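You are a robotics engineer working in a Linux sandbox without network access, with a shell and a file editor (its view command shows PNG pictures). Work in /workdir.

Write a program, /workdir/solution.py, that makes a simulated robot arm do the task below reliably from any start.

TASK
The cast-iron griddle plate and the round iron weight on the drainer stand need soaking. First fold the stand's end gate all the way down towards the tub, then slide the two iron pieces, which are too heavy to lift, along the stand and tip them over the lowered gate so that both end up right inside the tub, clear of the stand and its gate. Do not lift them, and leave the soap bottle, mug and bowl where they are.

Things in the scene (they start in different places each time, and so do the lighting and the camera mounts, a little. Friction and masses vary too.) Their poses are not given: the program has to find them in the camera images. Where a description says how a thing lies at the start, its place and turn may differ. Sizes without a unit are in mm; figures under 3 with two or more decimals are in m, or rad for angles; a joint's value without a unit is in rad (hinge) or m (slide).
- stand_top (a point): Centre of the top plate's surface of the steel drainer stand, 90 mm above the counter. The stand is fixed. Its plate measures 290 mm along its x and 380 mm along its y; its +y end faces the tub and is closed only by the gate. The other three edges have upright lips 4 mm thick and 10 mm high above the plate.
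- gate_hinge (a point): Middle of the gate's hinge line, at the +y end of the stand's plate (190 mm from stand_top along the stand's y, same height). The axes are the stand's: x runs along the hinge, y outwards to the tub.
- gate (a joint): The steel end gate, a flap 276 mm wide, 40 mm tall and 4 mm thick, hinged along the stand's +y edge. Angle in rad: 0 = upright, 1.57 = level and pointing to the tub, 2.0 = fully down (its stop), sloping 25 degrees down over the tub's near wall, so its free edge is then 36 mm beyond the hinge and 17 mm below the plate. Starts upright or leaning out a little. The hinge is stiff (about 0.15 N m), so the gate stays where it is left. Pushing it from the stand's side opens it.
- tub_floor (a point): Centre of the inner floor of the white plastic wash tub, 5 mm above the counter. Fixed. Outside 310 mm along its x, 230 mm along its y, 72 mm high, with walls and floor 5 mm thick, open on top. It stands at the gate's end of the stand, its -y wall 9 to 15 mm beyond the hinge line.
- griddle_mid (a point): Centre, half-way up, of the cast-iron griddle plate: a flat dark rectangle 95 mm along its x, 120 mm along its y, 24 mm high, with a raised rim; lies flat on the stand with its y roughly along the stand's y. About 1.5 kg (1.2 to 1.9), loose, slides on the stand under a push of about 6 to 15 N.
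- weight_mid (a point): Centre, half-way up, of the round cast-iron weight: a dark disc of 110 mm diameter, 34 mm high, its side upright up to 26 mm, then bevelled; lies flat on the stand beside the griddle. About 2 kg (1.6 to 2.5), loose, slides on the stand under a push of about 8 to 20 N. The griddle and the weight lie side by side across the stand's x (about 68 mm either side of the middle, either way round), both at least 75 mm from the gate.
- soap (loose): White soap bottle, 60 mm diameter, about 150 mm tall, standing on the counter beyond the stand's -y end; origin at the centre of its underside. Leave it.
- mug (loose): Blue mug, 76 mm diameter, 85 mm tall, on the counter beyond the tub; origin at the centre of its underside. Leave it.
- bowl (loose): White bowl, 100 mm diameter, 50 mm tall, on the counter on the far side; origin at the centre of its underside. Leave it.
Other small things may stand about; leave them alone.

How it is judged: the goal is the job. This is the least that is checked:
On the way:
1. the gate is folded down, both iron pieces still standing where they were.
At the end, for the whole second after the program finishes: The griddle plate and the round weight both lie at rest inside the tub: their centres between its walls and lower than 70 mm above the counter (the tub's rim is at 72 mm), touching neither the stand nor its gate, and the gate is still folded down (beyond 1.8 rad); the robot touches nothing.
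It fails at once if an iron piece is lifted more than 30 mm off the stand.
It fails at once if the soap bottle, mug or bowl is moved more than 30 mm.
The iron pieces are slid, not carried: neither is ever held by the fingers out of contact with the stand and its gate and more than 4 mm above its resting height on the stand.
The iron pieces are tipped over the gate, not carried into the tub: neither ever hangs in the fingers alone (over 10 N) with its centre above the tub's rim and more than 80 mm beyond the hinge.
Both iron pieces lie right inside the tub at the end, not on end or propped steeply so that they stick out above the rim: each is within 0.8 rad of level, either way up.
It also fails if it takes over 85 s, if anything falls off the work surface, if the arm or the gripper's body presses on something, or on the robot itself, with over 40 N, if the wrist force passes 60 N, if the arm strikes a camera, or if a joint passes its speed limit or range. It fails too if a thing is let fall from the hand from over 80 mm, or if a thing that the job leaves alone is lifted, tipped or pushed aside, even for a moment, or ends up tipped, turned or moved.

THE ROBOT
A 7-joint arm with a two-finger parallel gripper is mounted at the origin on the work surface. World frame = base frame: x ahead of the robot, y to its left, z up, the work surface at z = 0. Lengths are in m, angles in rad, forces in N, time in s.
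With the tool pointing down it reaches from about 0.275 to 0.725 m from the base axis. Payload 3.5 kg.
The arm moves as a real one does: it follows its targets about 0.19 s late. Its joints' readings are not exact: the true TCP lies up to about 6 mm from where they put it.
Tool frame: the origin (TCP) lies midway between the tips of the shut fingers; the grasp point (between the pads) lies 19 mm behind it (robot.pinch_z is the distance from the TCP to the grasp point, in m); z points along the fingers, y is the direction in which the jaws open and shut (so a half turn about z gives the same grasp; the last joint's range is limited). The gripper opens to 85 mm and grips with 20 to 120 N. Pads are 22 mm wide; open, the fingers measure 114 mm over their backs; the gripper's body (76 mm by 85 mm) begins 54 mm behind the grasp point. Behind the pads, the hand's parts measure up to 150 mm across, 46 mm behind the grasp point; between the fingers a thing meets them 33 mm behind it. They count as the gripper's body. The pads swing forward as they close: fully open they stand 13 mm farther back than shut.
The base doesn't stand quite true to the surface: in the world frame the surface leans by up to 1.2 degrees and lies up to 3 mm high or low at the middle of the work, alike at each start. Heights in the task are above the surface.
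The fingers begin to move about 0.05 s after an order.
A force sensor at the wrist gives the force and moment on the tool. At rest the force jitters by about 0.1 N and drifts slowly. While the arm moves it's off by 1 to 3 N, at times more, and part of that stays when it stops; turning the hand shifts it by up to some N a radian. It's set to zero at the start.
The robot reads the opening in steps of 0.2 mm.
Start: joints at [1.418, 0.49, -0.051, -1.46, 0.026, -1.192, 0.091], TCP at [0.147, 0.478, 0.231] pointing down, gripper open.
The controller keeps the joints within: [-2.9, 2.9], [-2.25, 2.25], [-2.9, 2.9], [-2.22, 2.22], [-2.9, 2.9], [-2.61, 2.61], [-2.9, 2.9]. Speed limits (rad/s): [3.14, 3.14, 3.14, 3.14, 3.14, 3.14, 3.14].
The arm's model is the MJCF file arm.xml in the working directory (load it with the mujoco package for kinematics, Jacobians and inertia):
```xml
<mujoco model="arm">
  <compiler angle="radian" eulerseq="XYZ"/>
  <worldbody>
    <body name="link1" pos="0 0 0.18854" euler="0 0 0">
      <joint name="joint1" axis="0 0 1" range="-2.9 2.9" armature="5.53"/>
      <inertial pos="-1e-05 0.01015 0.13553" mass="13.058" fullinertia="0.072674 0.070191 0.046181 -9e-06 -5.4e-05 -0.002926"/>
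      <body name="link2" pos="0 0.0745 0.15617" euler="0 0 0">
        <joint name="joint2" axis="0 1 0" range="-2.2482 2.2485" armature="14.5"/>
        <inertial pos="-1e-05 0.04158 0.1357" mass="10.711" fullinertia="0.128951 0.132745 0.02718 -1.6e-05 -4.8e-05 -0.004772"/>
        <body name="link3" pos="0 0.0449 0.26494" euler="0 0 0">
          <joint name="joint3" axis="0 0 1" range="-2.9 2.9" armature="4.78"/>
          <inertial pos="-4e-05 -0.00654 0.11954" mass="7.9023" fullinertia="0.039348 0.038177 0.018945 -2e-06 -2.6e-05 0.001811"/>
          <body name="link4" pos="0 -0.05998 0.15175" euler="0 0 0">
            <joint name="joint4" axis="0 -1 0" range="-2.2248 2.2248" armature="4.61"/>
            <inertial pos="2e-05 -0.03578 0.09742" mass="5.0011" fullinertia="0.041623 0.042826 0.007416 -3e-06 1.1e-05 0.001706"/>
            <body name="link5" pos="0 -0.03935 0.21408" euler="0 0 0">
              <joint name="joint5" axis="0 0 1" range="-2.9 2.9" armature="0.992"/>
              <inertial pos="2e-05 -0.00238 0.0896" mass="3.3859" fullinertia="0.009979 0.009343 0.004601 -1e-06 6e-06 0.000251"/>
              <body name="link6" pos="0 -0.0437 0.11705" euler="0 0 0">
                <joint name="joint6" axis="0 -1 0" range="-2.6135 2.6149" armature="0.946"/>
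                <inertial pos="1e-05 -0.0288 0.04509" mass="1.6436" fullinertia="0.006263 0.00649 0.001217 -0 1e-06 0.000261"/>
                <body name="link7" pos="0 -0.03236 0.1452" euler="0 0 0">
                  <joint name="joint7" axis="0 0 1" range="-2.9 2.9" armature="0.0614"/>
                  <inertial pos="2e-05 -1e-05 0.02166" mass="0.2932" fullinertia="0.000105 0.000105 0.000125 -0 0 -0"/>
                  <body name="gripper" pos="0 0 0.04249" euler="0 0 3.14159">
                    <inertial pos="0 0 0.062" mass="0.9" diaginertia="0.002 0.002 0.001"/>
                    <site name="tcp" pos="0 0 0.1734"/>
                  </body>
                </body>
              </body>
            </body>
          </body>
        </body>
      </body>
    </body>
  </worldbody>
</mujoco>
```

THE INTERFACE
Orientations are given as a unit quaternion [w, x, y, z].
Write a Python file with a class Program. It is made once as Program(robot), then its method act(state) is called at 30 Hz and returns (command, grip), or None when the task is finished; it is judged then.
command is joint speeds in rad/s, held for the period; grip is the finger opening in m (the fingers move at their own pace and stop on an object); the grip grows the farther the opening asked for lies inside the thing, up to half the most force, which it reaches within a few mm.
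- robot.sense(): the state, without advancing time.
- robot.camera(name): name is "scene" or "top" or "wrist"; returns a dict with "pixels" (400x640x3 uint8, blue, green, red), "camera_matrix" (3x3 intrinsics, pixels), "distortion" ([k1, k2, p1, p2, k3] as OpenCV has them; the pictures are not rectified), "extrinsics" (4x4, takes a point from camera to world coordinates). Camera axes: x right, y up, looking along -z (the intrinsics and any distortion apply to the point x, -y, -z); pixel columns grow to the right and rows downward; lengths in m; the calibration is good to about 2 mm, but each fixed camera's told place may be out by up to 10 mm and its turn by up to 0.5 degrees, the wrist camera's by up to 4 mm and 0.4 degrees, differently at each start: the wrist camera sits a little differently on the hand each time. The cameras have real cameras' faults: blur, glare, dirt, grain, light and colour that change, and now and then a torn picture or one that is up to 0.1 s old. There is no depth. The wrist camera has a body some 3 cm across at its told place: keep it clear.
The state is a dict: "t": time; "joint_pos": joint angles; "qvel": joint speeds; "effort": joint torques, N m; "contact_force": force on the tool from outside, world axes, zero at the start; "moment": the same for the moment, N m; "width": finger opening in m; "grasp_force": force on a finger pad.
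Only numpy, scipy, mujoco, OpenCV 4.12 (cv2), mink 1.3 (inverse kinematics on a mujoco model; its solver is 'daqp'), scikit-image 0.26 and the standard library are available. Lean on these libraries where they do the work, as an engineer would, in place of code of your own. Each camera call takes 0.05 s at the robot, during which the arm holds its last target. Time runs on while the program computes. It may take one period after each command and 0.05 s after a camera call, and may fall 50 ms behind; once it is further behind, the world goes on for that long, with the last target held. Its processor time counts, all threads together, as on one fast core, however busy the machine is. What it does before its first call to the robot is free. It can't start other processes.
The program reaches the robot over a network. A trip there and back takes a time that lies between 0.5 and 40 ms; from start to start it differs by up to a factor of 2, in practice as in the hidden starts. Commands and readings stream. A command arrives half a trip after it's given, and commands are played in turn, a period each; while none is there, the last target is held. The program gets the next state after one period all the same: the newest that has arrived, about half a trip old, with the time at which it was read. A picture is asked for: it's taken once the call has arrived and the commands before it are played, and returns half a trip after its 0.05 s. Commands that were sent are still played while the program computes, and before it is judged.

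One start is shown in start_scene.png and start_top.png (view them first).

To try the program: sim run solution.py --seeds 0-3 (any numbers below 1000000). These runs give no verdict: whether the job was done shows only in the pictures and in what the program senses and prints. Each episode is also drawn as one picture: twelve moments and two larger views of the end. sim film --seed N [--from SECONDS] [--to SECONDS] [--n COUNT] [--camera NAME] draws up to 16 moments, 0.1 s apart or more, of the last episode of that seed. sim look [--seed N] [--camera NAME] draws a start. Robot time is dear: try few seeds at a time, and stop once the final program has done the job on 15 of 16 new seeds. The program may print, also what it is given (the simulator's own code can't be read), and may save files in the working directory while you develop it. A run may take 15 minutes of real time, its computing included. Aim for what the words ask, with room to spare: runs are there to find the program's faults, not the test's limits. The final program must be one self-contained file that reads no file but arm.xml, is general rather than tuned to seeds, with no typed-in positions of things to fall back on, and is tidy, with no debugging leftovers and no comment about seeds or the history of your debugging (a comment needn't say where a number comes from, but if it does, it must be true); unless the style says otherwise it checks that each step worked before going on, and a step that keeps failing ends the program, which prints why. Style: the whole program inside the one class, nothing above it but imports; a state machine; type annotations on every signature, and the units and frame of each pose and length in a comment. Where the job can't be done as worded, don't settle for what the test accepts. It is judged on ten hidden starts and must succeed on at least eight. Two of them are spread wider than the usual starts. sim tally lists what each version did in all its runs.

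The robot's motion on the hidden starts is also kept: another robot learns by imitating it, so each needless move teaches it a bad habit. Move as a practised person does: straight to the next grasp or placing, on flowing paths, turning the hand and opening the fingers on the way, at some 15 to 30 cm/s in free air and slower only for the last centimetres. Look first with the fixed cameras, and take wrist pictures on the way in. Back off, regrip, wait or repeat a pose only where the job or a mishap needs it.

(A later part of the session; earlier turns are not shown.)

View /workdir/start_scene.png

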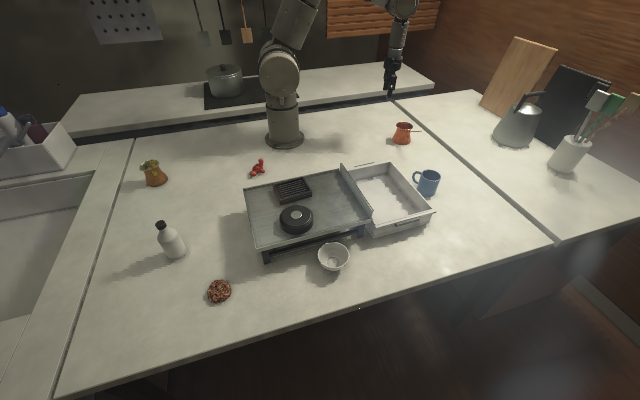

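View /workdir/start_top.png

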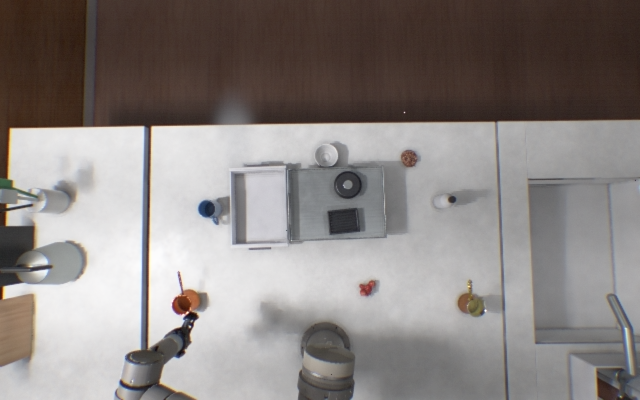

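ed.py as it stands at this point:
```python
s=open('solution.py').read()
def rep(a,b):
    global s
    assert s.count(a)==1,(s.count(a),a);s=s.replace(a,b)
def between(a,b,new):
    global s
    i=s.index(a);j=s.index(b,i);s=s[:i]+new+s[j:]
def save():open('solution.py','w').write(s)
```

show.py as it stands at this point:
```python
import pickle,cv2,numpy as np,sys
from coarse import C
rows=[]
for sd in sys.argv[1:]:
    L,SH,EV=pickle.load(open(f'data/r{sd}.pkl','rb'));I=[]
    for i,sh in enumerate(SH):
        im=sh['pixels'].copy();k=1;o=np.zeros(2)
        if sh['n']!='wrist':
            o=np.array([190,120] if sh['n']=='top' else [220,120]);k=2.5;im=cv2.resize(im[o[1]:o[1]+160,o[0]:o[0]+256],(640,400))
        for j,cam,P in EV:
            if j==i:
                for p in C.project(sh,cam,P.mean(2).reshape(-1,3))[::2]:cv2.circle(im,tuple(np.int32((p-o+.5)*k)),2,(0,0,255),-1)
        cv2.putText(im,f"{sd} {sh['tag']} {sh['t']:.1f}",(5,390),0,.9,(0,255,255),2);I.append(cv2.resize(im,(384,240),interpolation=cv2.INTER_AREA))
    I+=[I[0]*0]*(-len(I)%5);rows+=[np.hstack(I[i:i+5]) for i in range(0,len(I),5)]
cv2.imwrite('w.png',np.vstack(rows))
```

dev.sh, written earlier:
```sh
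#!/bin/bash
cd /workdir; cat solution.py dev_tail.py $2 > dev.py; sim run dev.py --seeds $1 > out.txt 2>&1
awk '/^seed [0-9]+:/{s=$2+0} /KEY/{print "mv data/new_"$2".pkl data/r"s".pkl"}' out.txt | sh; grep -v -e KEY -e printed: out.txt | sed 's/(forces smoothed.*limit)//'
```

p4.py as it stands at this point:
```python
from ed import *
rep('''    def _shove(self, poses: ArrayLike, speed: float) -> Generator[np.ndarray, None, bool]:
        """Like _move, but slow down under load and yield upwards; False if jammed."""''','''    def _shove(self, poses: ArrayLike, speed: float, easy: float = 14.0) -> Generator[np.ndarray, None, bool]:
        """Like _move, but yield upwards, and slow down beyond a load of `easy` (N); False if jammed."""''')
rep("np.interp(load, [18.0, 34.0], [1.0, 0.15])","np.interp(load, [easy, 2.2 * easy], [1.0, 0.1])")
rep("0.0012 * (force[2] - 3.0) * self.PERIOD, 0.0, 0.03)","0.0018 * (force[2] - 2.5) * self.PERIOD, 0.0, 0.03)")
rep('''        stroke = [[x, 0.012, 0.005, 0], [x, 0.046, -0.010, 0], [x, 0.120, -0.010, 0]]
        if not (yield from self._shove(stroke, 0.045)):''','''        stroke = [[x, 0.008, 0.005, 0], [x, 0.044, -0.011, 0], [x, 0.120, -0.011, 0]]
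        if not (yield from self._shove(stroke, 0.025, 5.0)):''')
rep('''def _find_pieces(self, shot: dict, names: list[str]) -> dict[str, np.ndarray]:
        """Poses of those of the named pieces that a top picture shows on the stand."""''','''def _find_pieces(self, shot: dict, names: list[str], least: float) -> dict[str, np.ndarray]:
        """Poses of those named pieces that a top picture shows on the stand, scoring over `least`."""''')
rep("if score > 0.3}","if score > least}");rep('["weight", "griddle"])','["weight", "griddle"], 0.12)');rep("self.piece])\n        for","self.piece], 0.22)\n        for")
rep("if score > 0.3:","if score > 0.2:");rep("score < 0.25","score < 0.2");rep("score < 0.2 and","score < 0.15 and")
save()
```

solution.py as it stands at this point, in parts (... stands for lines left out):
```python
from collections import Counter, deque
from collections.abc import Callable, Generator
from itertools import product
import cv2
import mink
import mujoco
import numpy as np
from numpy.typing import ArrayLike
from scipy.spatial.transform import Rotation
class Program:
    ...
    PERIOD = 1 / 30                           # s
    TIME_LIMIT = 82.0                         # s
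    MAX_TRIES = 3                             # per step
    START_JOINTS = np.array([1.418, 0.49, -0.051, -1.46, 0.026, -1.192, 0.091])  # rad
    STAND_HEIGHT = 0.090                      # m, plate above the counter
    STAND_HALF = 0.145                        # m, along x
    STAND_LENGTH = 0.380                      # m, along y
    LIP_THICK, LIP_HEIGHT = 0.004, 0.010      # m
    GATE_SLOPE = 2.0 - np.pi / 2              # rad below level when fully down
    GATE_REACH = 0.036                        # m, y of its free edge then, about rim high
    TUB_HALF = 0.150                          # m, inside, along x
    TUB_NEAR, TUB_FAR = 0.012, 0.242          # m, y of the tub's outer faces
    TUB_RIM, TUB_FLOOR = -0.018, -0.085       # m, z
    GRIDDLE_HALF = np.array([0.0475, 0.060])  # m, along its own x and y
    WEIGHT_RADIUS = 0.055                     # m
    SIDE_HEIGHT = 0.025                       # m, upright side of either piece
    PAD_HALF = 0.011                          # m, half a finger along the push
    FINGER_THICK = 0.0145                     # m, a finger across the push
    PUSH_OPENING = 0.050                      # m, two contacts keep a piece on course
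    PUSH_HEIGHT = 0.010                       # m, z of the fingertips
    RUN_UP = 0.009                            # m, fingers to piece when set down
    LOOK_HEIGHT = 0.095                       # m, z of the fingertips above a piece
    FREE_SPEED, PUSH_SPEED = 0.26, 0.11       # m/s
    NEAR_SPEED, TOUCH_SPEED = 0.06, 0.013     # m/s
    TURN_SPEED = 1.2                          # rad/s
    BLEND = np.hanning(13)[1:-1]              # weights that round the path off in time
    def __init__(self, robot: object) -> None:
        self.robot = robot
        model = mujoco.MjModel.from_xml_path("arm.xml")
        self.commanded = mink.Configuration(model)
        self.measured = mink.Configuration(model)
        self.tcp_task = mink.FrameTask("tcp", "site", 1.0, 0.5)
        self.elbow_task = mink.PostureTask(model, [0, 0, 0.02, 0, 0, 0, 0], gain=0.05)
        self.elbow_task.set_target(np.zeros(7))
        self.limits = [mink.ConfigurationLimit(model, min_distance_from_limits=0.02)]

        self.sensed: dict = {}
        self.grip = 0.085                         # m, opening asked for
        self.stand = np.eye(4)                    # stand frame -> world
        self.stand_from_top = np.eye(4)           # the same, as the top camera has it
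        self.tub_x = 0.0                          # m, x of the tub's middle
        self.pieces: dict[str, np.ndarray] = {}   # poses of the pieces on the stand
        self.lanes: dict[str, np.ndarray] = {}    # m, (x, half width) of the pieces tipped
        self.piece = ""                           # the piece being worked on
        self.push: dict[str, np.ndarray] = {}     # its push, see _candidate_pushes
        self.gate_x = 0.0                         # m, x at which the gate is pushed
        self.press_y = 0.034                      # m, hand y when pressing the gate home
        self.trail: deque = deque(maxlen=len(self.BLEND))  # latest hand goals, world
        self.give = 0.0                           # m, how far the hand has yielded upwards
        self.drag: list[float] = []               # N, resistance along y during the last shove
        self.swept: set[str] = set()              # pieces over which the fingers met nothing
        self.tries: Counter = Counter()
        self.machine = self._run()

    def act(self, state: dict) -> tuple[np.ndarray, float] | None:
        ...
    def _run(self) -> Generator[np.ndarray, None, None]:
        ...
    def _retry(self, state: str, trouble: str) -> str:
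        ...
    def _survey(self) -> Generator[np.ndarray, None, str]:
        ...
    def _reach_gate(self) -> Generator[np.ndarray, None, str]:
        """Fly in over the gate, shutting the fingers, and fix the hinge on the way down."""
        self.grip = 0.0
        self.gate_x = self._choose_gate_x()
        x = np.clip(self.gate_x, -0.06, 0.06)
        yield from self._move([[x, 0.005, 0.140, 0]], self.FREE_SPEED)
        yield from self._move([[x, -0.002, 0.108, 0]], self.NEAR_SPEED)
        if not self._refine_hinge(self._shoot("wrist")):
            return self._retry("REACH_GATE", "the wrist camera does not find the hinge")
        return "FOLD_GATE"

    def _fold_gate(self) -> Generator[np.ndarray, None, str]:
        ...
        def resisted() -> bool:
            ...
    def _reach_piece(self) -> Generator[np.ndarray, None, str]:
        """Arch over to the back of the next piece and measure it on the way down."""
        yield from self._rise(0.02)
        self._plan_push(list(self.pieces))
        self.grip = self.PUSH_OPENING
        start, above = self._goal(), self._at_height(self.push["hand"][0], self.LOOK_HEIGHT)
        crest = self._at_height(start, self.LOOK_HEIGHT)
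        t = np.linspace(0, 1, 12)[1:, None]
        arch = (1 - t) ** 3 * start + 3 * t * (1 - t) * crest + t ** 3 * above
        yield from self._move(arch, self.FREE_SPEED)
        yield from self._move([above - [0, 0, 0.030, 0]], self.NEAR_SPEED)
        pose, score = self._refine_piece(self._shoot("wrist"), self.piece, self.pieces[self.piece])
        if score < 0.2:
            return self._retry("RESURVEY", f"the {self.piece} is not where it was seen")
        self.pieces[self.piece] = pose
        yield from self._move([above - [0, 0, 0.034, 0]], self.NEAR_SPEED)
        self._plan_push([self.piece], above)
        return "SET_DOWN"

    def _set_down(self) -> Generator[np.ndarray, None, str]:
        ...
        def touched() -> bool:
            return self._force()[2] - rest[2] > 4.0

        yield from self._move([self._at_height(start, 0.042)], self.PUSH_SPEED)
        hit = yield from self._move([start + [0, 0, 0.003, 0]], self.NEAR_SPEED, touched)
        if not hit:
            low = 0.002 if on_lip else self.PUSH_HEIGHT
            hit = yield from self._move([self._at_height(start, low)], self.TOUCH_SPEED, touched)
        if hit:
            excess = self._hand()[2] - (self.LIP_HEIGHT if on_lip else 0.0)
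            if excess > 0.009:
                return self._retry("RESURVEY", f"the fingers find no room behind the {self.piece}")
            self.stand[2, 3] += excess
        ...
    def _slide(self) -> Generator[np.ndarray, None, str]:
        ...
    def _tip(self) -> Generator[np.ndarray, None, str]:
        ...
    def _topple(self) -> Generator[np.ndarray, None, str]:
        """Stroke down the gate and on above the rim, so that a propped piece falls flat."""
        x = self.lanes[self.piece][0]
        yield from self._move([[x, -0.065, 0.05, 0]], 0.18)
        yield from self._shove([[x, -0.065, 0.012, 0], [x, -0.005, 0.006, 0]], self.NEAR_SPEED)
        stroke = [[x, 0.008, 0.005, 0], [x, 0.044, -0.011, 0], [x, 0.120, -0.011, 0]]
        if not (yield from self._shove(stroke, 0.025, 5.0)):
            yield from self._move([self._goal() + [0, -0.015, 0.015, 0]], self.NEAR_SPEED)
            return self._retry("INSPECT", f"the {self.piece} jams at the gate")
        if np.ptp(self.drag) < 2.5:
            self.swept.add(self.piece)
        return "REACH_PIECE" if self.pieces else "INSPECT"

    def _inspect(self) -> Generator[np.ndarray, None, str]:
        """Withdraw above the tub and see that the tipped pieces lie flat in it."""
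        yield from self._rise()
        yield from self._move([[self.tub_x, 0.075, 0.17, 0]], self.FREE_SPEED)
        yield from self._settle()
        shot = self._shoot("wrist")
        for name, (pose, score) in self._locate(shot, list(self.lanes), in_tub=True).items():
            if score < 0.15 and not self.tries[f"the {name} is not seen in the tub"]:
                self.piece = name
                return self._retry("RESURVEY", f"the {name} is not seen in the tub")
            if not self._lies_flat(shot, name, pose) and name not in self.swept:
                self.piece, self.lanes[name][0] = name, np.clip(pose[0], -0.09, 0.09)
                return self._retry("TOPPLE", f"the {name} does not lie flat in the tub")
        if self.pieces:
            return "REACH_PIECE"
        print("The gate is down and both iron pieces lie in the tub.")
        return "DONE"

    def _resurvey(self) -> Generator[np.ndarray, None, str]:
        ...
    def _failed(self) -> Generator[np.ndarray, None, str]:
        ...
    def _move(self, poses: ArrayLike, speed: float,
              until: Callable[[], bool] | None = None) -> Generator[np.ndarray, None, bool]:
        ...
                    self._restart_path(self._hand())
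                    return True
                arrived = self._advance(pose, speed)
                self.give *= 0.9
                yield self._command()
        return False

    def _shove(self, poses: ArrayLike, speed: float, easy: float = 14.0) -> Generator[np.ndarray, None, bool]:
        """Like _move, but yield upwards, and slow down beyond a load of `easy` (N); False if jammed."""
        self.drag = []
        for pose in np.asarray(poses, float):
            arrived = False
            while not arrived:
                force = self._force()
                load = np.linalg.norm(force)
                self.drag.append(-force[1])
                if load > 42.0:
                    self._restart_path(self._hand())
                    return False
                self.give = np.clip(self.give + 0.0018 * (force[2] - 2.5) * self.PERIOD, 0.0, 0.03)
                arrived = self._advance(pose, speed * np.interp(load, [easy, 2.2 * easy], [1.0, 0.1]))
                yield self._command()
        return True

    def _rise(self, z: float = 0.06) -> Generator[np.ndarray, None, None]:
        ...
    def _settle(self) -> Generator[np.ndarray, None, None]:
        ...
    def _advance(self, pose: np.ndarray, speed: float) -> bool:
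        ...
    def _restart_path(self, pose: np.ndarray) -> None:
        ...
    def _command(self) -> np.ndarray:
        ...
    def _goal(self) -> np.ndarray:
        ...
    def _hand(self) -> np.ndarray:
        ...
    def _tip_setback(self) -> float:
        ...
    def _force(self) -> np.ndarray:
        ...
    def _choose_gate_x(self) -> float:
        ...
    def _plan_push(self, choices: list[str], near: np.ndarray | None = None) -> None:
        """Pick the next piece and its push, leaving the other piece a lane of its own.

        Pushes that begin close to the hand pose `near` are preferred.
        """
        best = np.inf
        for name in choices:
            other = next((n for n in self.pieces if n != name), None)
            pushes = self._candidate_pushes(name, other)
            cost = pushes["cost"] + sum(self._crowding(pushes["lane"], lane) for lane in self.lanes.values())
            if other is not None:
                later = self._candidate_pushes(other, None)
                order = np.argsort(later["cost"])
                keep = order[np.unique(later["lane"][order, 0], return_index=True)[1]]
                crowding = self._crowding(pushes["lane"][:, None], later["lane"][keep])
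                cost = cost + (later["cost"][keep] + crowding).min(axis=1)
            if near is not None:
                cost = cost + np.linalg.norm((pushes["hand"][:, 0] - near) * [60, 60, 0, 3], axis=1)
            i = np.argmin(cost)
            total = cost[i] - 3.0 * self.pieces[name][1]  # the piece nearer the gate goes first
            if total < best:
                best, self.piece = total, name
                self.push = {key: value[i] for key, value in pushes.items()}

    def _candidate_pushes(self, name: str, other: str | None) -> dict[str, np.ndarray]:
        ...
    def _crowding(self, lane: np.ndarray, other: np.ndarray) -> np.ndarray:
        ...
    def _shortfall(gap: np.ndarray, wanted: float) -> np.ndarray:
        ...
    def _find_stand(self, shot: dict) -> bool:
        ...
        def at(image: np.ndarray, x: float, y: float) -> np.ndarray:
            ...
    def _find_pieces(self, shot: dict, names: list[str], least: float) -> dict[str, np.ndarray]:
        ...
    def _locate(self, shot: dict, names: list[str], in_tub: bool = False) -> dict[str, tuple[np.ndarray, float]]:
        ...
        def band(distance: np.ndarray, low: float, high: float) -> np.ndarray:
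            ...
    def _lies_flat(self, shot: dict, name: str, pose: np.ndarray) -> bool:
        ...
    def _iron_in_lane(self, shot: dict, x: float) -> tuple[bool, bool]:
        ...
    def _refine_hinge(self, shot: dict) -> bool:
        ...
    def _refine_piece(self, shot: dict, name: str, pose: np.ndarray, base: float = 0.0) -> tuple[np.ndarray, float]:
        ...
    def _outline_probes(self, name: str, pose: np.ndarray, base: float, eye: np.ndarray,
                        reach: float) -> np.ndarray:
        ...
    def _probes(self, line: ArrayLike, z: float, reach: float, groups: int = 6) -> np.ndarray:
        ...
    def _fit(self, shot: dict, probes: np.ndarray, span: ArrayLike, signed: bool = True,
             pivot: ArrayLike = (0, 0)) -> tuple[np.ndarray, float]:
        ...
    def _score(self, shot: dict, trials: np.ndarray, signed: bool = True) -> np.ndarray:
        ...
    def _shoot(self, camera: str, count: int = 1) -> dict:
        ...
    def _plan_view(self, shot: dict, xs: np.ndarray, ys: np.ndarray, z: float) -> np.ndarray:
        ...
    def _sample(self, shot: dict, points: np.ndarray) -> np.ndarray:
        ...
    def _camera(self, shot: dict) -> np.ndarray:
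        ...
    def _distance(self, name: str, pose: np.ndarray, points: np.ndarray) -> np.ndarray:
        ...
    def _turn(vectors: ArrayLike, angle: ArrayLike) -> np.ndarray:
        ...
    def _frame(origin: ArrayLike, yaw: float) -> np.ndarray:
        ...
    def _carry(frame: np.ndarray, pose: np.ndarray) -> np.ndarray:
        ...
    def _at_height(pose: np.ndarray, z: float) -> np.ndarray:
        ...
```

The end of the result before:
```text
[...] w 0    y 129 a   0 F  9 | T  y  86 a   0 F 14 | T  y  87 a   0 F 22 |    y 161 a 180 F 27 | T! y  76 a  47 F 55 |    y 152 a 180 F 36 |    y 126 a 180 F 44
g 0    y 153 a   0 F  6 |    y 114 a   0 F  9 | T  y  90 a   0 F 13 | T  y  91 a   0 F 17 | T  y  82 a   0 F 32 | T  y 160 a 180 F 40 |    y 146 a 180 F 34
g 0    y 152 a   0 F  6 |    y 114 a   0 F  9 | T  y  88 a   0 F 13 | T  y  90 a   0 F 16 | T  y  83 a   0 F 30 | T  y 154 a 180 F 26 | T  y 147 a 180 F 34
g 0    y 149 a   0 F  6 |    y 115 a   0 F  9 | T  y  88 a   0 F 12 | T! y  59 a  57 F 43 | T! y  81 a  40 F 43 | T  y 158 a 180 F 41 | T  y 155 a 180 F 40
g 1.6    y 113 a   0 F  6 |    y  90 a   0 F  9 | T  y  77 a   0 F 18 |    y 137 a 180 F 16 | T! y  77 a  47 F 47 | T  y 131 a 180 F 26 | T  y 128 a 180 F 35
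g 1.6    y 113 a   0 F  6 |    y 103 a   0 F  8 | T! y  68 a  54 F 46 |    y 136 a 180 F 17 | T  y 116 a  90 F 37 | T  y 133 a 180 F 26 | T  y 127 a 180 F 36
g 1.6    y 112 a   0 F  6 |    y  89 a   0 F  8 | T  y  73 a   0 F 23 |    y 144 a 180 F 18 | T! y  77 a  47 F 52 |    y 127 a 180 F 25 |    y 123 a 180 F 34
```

```bash
cd /workdir; cp /tmp/v3/solution.py solution.py; cat > p6.py <<'E'
from ed import *
rep("[x, 0.120, -0.011, 0]]","[x, 0.155, -0.011, 0]]");rep("stroke, 0.025, 12.0","stroke, 0.025")
rep(", easy: float = 14.0","");rep("yield upwards, and slow down beyond a load of `easy` (N);","slow down under load and yield upwards;");rep("[easy, 2.2 * easy]","[13.0, 28.0]")
rep('''score < 0.15 and not self.tries[f"the {name} is not seen in the tub"]:''','score < 0.15:')
between("        x = np.clip(self.gate_x","        return \"FOLD_GATE\"",'''        trouble = "the wrist camera does not find the hinge"
        x, y = np.clip(self.gate_x, -0.06, 0.06), 0.02 * self.tries[trouble]  # a retry looks from elsewhere
        yield from self._move([[x, y + 0.005, 0.140, 0]], self.FREE_SPEED)
        yield from self._move([[x, y - 0.002, 0.108, 0]], self.NEAR_SPEED)
        if not self._refine_hinge(self._shoot("wrist")):
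            return self._retry("REACH_GATE", trouble)
''')
between("        if score < 0.2:\n            return self._retry(\"RESURVEY\", f\"the {self.piece} is not where","        yield from self._move([above - [0, 0, 0.034",'''        trouble = f"the {self.piece} is not where it was seen"
        if score > 0.2:  # the top camera's error in x and y is much the same for both pieces
            offset = (pose - self.pieces[self.piece]) * [1, 1, 0]
            self.pieces = {name: old + offset for name, old in self.pieces.items()} | {self.piece: pose}
        elif not self.tries[trouble]:  # once the top camera has looked again, its word stands
            return self._retry("RESURVEY", trouble)
''')
rep('''            if excess > 0.009:
''','''            if excess > 0.009:
                self.blocked.append(start)
''')
rep('''            if near is not None:
''','''            for pose in self.blocked:
                cost = cost + 20 * (np.linalg.norm(pushes["hand"][:, 0, :2] - pose[:2], axis=1) < 0.018)
            if near is not None:
''')
rep('''        self.gate_x = 0.0 ''','''        self.blocked: list[np.ndarray] = []       # hand poses at which a set-down failed
        self.gate_x = 0.0 ''')
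save()
E
python p6.py; cat > st.py <<'E'
import numpy as np
from itertools import product
from solution import Program
p=Program(None);r=np.random.default_rng(0);O=[]
while len(O)<500:
    w=np.r_[r.uniform(-.075,.075),r.uniform(-.31,-.075),0];g=np.r_[r.uniform(-.08,.08),r.uniform(-.32,-.075),r.uniform(0,np.pi)];c,s=abs(np.cos(g[2])),abs(np.sin(g[2]))
    if abs(g[0])+c*.0475+s*.06>.133 or g[1]-s*.0475-c*.06<-.37 or g[1]+s*.0475+c*.06>-.015 or p._distance('griddle',g,w[:2])<.07:continue
    p.pieces={'weight':w,'griddle':g};p.lanes={};p.tub_x=r.uniform(-.02,.02);gx=p._choose_gate_x();room=min(p._distance(n,q,np.r_[gx,-.026]) for n,q in p.pieces.items());p._plan_push(list(p.pieces));a=p.push;del p.pieces[p.piece];p.lanes[p.piece]=a['lane'];(n,q),=p.pieces.items();h=a['hand'][0]
    cl=p._distance(n,q,h[:2]+p._turn(list(product((-.0395,-.032,-.025,.025,.032,.0395),(-.011,0,.011))),h[3])).min();p._plan_push([n]);b=p.push
    O.append([room*1e3,cl*1e3,(abs(a['lane'][0]-b['lane'][0])-a['lane'][1]-b['lane'][1])*1e3,-a['cost'],-b['cost'],-abs(h[3])])
print('gate room, finger clearance, lane gap, -cost1, -cost2, -yaw');print(np.percentile(O,[0,1,3,10,50],axis=0).round(1))
E
python st.py; for s in 11 22 25 30 35; do ./dev.sh $s | grep -v -e drawn -e '1 run' -e _survey; done; python show.py 11 22 25 30 35
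```

View /workdir/w.png

```text
gate room, finger clearance, lane gap, -cost1, -cost2, -yaw
[[ 39.8 -10.9 -15.  -35.8  -4.8  -1.6]
 [ 39.8  -0.9  -2.5 -17.8  -3.6  -1.5]
 [ 39.9   6.2   5.   -9.   -3.   -1.4]
 [ 40.4  10.6  14.9  -3.3  -2.6  -1.1]
 [ 43.1  32.5  27.5  -0.9  -1.1  -0.4]]
seed 11: ran (21.61 s, 0.17 s of it while the program computed)
  peaks : {'wrist_N': 23.73, 'joint_speed': 0.24}
      3.2 _reach_gate F max 2 medy -0.3 dz 0.0 fit[15.2, 0.0, 0.0]/0.00/0.34 fit[0.0, 6.2, 0.0]/0.00/0.71
      6.7 _fold_gate F max 9 medy -2.0 dz -5.4
      8.9 _reach_piece F max 25 medy -0.4 dz 0.0 fit[1.9, -5.0, 0.0]/0.00/0.60 griddle yaw -0.01..-0.00 lane [-0.07   0.048] cost 0.1
      9.9 _set_down F max 1 medy -0.2 dz 0.0
     11.7 _slide F max 10 medy -2.6 dz 0.0
     12.6 _tip F max 5 medy -2.3 dz 0.0 _iron_in_lane=[0 1]
     14.6 _reach_piece F max 2 medy -0.0 dz 0.0 fit[0.7, -2.7, 0.0]/0.00/0.63 weight yaw -0.00..-0.00 lane [0.06  0.055] cost 0.2
     15.5 _set_down F max 2 medy 0.0 dz 0.0
     17.5 _slide F max 9 medy -3.0 dz 0.0
     18.9 _tip F max 6 medy -0.4 dz 0.0 _iron_in_lane=[1 1] _iron_in_lane=[0 0]
    The gate is down and both iron pieces lie in the tub.
     20.2 _inspect F max 2 medy -0.1 dz 0.0 fit[0.0, 1.2, 0.0]/0.00/0.52 fit[0.0, 2.4, 0.0]/0.02/0.54 _lies_flat=1 _lies_flat=1
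seed 22: ran (21.65 s, 0.15 s of it while the program computed)
  peaks : {'wrist_N': 24.37, 'joint_speed': 0.43}
      3.1 _reach_gate F max 2 medy -0.0 dz 0.0 fit[4.0, 0.0, 0.0]/0.00/0.31 fit[0.0, 0.4, 0.0]/0.00/0.70
      6.7 _fold_gate F max 14 medy -2.4 dz -5.4
      9.0 _reach_piece F max 26 medy 0.1 dz 0.0 fit[4.3, 2.7, 0.0]/0.02/0.51 griddle yaw -0.12..-0.00 lane [-0.07   0.048] cost 0.2
     10.0 _set_down F max 1 medy -0.1 dz 0.0
     12.0 _slide F max 7 medy -2.7 dz 0.0
     12.9 _tip F max 5 medy -2.1 dz 0.0 _iron_in_lane=[0 0]
     15.0 _reach_piece F max 2 medy 0.1 dz 0.0 fit[-2.2, -0.4, 0.0]/0.00/0.59 weight yaw 0.20..-0.00 lane [0.06  0.055] cost 0.2
     15.9 _set_down F max 1 medy -0.2 dz 0.0
     18.2 _slide F max 9 medy -3.2 dz 0.0
     19.0 _tip F max 6 medy -2.9 dz 0.0 _iron_in_lane=[0 1]
    The gate is down and both iron pieces lie in the tub.
     20.3 _inspect F max 2 medy -0.0 dz 0.0 fit[-0.7, 2.5, 0.0]/0.00/0.60 fit[1.0, 0.3, 0.0]/-0.04/0.36 _lies_flat=1 _lies_flat=1
seed 25: ran (21.06 s, 0.17 s of it while the program computed)
  peaks : {'wrist_N': 27.64, 'joint_speed': 0.26}
      3.2 _reach_gate F max 2 medy 0.0 dz 0.0 fit[3.3, 0.0, 0.0]/0.00/0.32 fit[0.0, -9.6, 0.0]/0.00/0.71
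      6.7 _fold_gate F max 9 medy -0.9 dz -5.1
      8.5 _reach_piece F max 31 medy 0.0 dz 0.0 fit[4.6, 5.6, 0.0]/0.00/0.41 griddle yaw -0.15..0.00 lane [0.05 0.06] cost 1.1
      9.5 _set_down F max 2 medy 0.2 dz 0.0
     10.5 _slide F max 4 medy -0.4 dz 0.0
     11.9 _tip F max 6 medy -0.2 dz 0.0 _iron_in_lane=[1 1] _iron_in_lane=[0 1]
     13.8 _reach_piece F max 3 medy 0.1 dz 0.0 fit[2.1, 0.2, 0.0]/0.00/0.63 weight yaw 0.40..-0.00 lane [-0.07   0.055] cost 0.4
     14.7 _set_down F max 1 medy 0.1 dz 0.0
     17.0 _slide F max 9 medy -3.7 dz 0.0
     18.4 _tip F max 8 medy -0.2 dz 0.0 _iron_in_lane=[1 1] _iron_in_lane=[0 1]
    The gate is down and both iron pieces lie in the tub.
     19.7 _inspect F max 2 medy -0.2 dz 0.0 fit[-0.7, 0.9, 0.0]/0.00/0.44 fit[8.0, 0.0, 0.0]/0.01/0.44 _lies_flat=1 _lies_flat=1
seed 30: ran (24.04 s, 0.17 s of it while the program computed)
  peaks : {'wrist_N': 31.83, 'joint_speed': 0.27}
      3.1 _reach_gate F max 2 medy 0.1 dz 0.0 fit[10.0, 0.0, 0.0]/0.00/0.34 fit[0.0, 0.0, 0.0]/0.00/0.76
      6.6 _fold_gate F max 14 medy -1.9 dz -5.9
      8.9 _reach_piece F max 33 medy 0.2 dz 0.0 fit[0.3, 0.3, 0.0]/0.00/0.55 griddle yaw 0.06..-0.00 lane [0.07  0.048] cost 0.1
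      9.9 _set_down F max 1 medy 0.1 dz 0.0
     12.0 _slide F max 9 medy -2.7 dz 0.0
     12.8 _tip F max 5 medy -2.4 dz 0.0 _iron_in_lane=[0 1]
     15.2 _reach_piece F max 2 medy 0.4 dz 0.0 fit[-0.5, -3.3, 0.0]/0.00/0.66 weight yaw -0.00..-0.00 lane [-0.06   0.055] cost 1.7
     17.0 _set_down F max 12 medy 0.2 dz -1.6
     20.0 _slide F max 16 medy -4.6 dz 0.0
     21.4 _tip F max 8 medy 0.0 dz 0.0 _iron_in_lane=[1 1] _iron_in_lane=[0 1]
    The gate is down and both iron pieces lie in the tub.
     22.7 _inspect F max 2 medy -0.1 dz 0.0 fit[-1.3, 0.6, 0.0]/0.00/0.63 fit[8.6, -3.4, 0.0]/-0.02/0.38 _lies_flat=1 _lies_flat=1
seed 35: ran (21.86 s, 0.15 s of it while the program computed)
  peaks : {'wrist_N': 28.21, 'joint_speed': 0.29}
      3.2 _reach_gate F max 2 medy 0.4 dz 0.0 fit[3.7, 0.0, 0.0]/0.00/0.33 fit[0.0, -8.2, 0.0]/0.00/0.75
      6.5 _fold_gate F max 14 medy -0.6 dz -3.5
      8.3 _reach_piece F max 30 medy -0.1 dz 0.0 fit[2.4, 4.7, 0.0]/0.00/0.60 weight yaw 0.20..-0.00 lane [-0.06   0.055] cost 0.2
      9.3 _set_down F max 1 medy 0.0 dz 0.0
     10.3 _slide F max 5 medy -0.6 dz 0.0
     11.1 _tip F max 5 medy -3.1 dz 0.0 _iron_in_lane=[0 1]
     13.3 _reach_piece F max 2 medy 0.1 dz 0.0 fit[-3.0, 3.4, 0.0]/0.00/0.49 griddle yaw -0.54..-0.00 lane [0.07  0.048] cost 2.2
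     15.3 _set_down F max 15 medy 0.0 dz 0.0
     18.3 _slide F max 18 medy -3.8 dz 0.0
     19.1 _tip F max 6 medy -3.9 dz 0.0 _iron_in_lane=[0 1]
    The gate is down and both iron pieces lie in the tub.
     20.5 _inspect F max 2 medy 0.2 dz 0.0 fit[1.0, 0.0, 0.0]/0.00/0.61 fit[7.0, -1.0, 0.0]/-0.13/0.43 _lies_flat=1 _lies_flat=1
```

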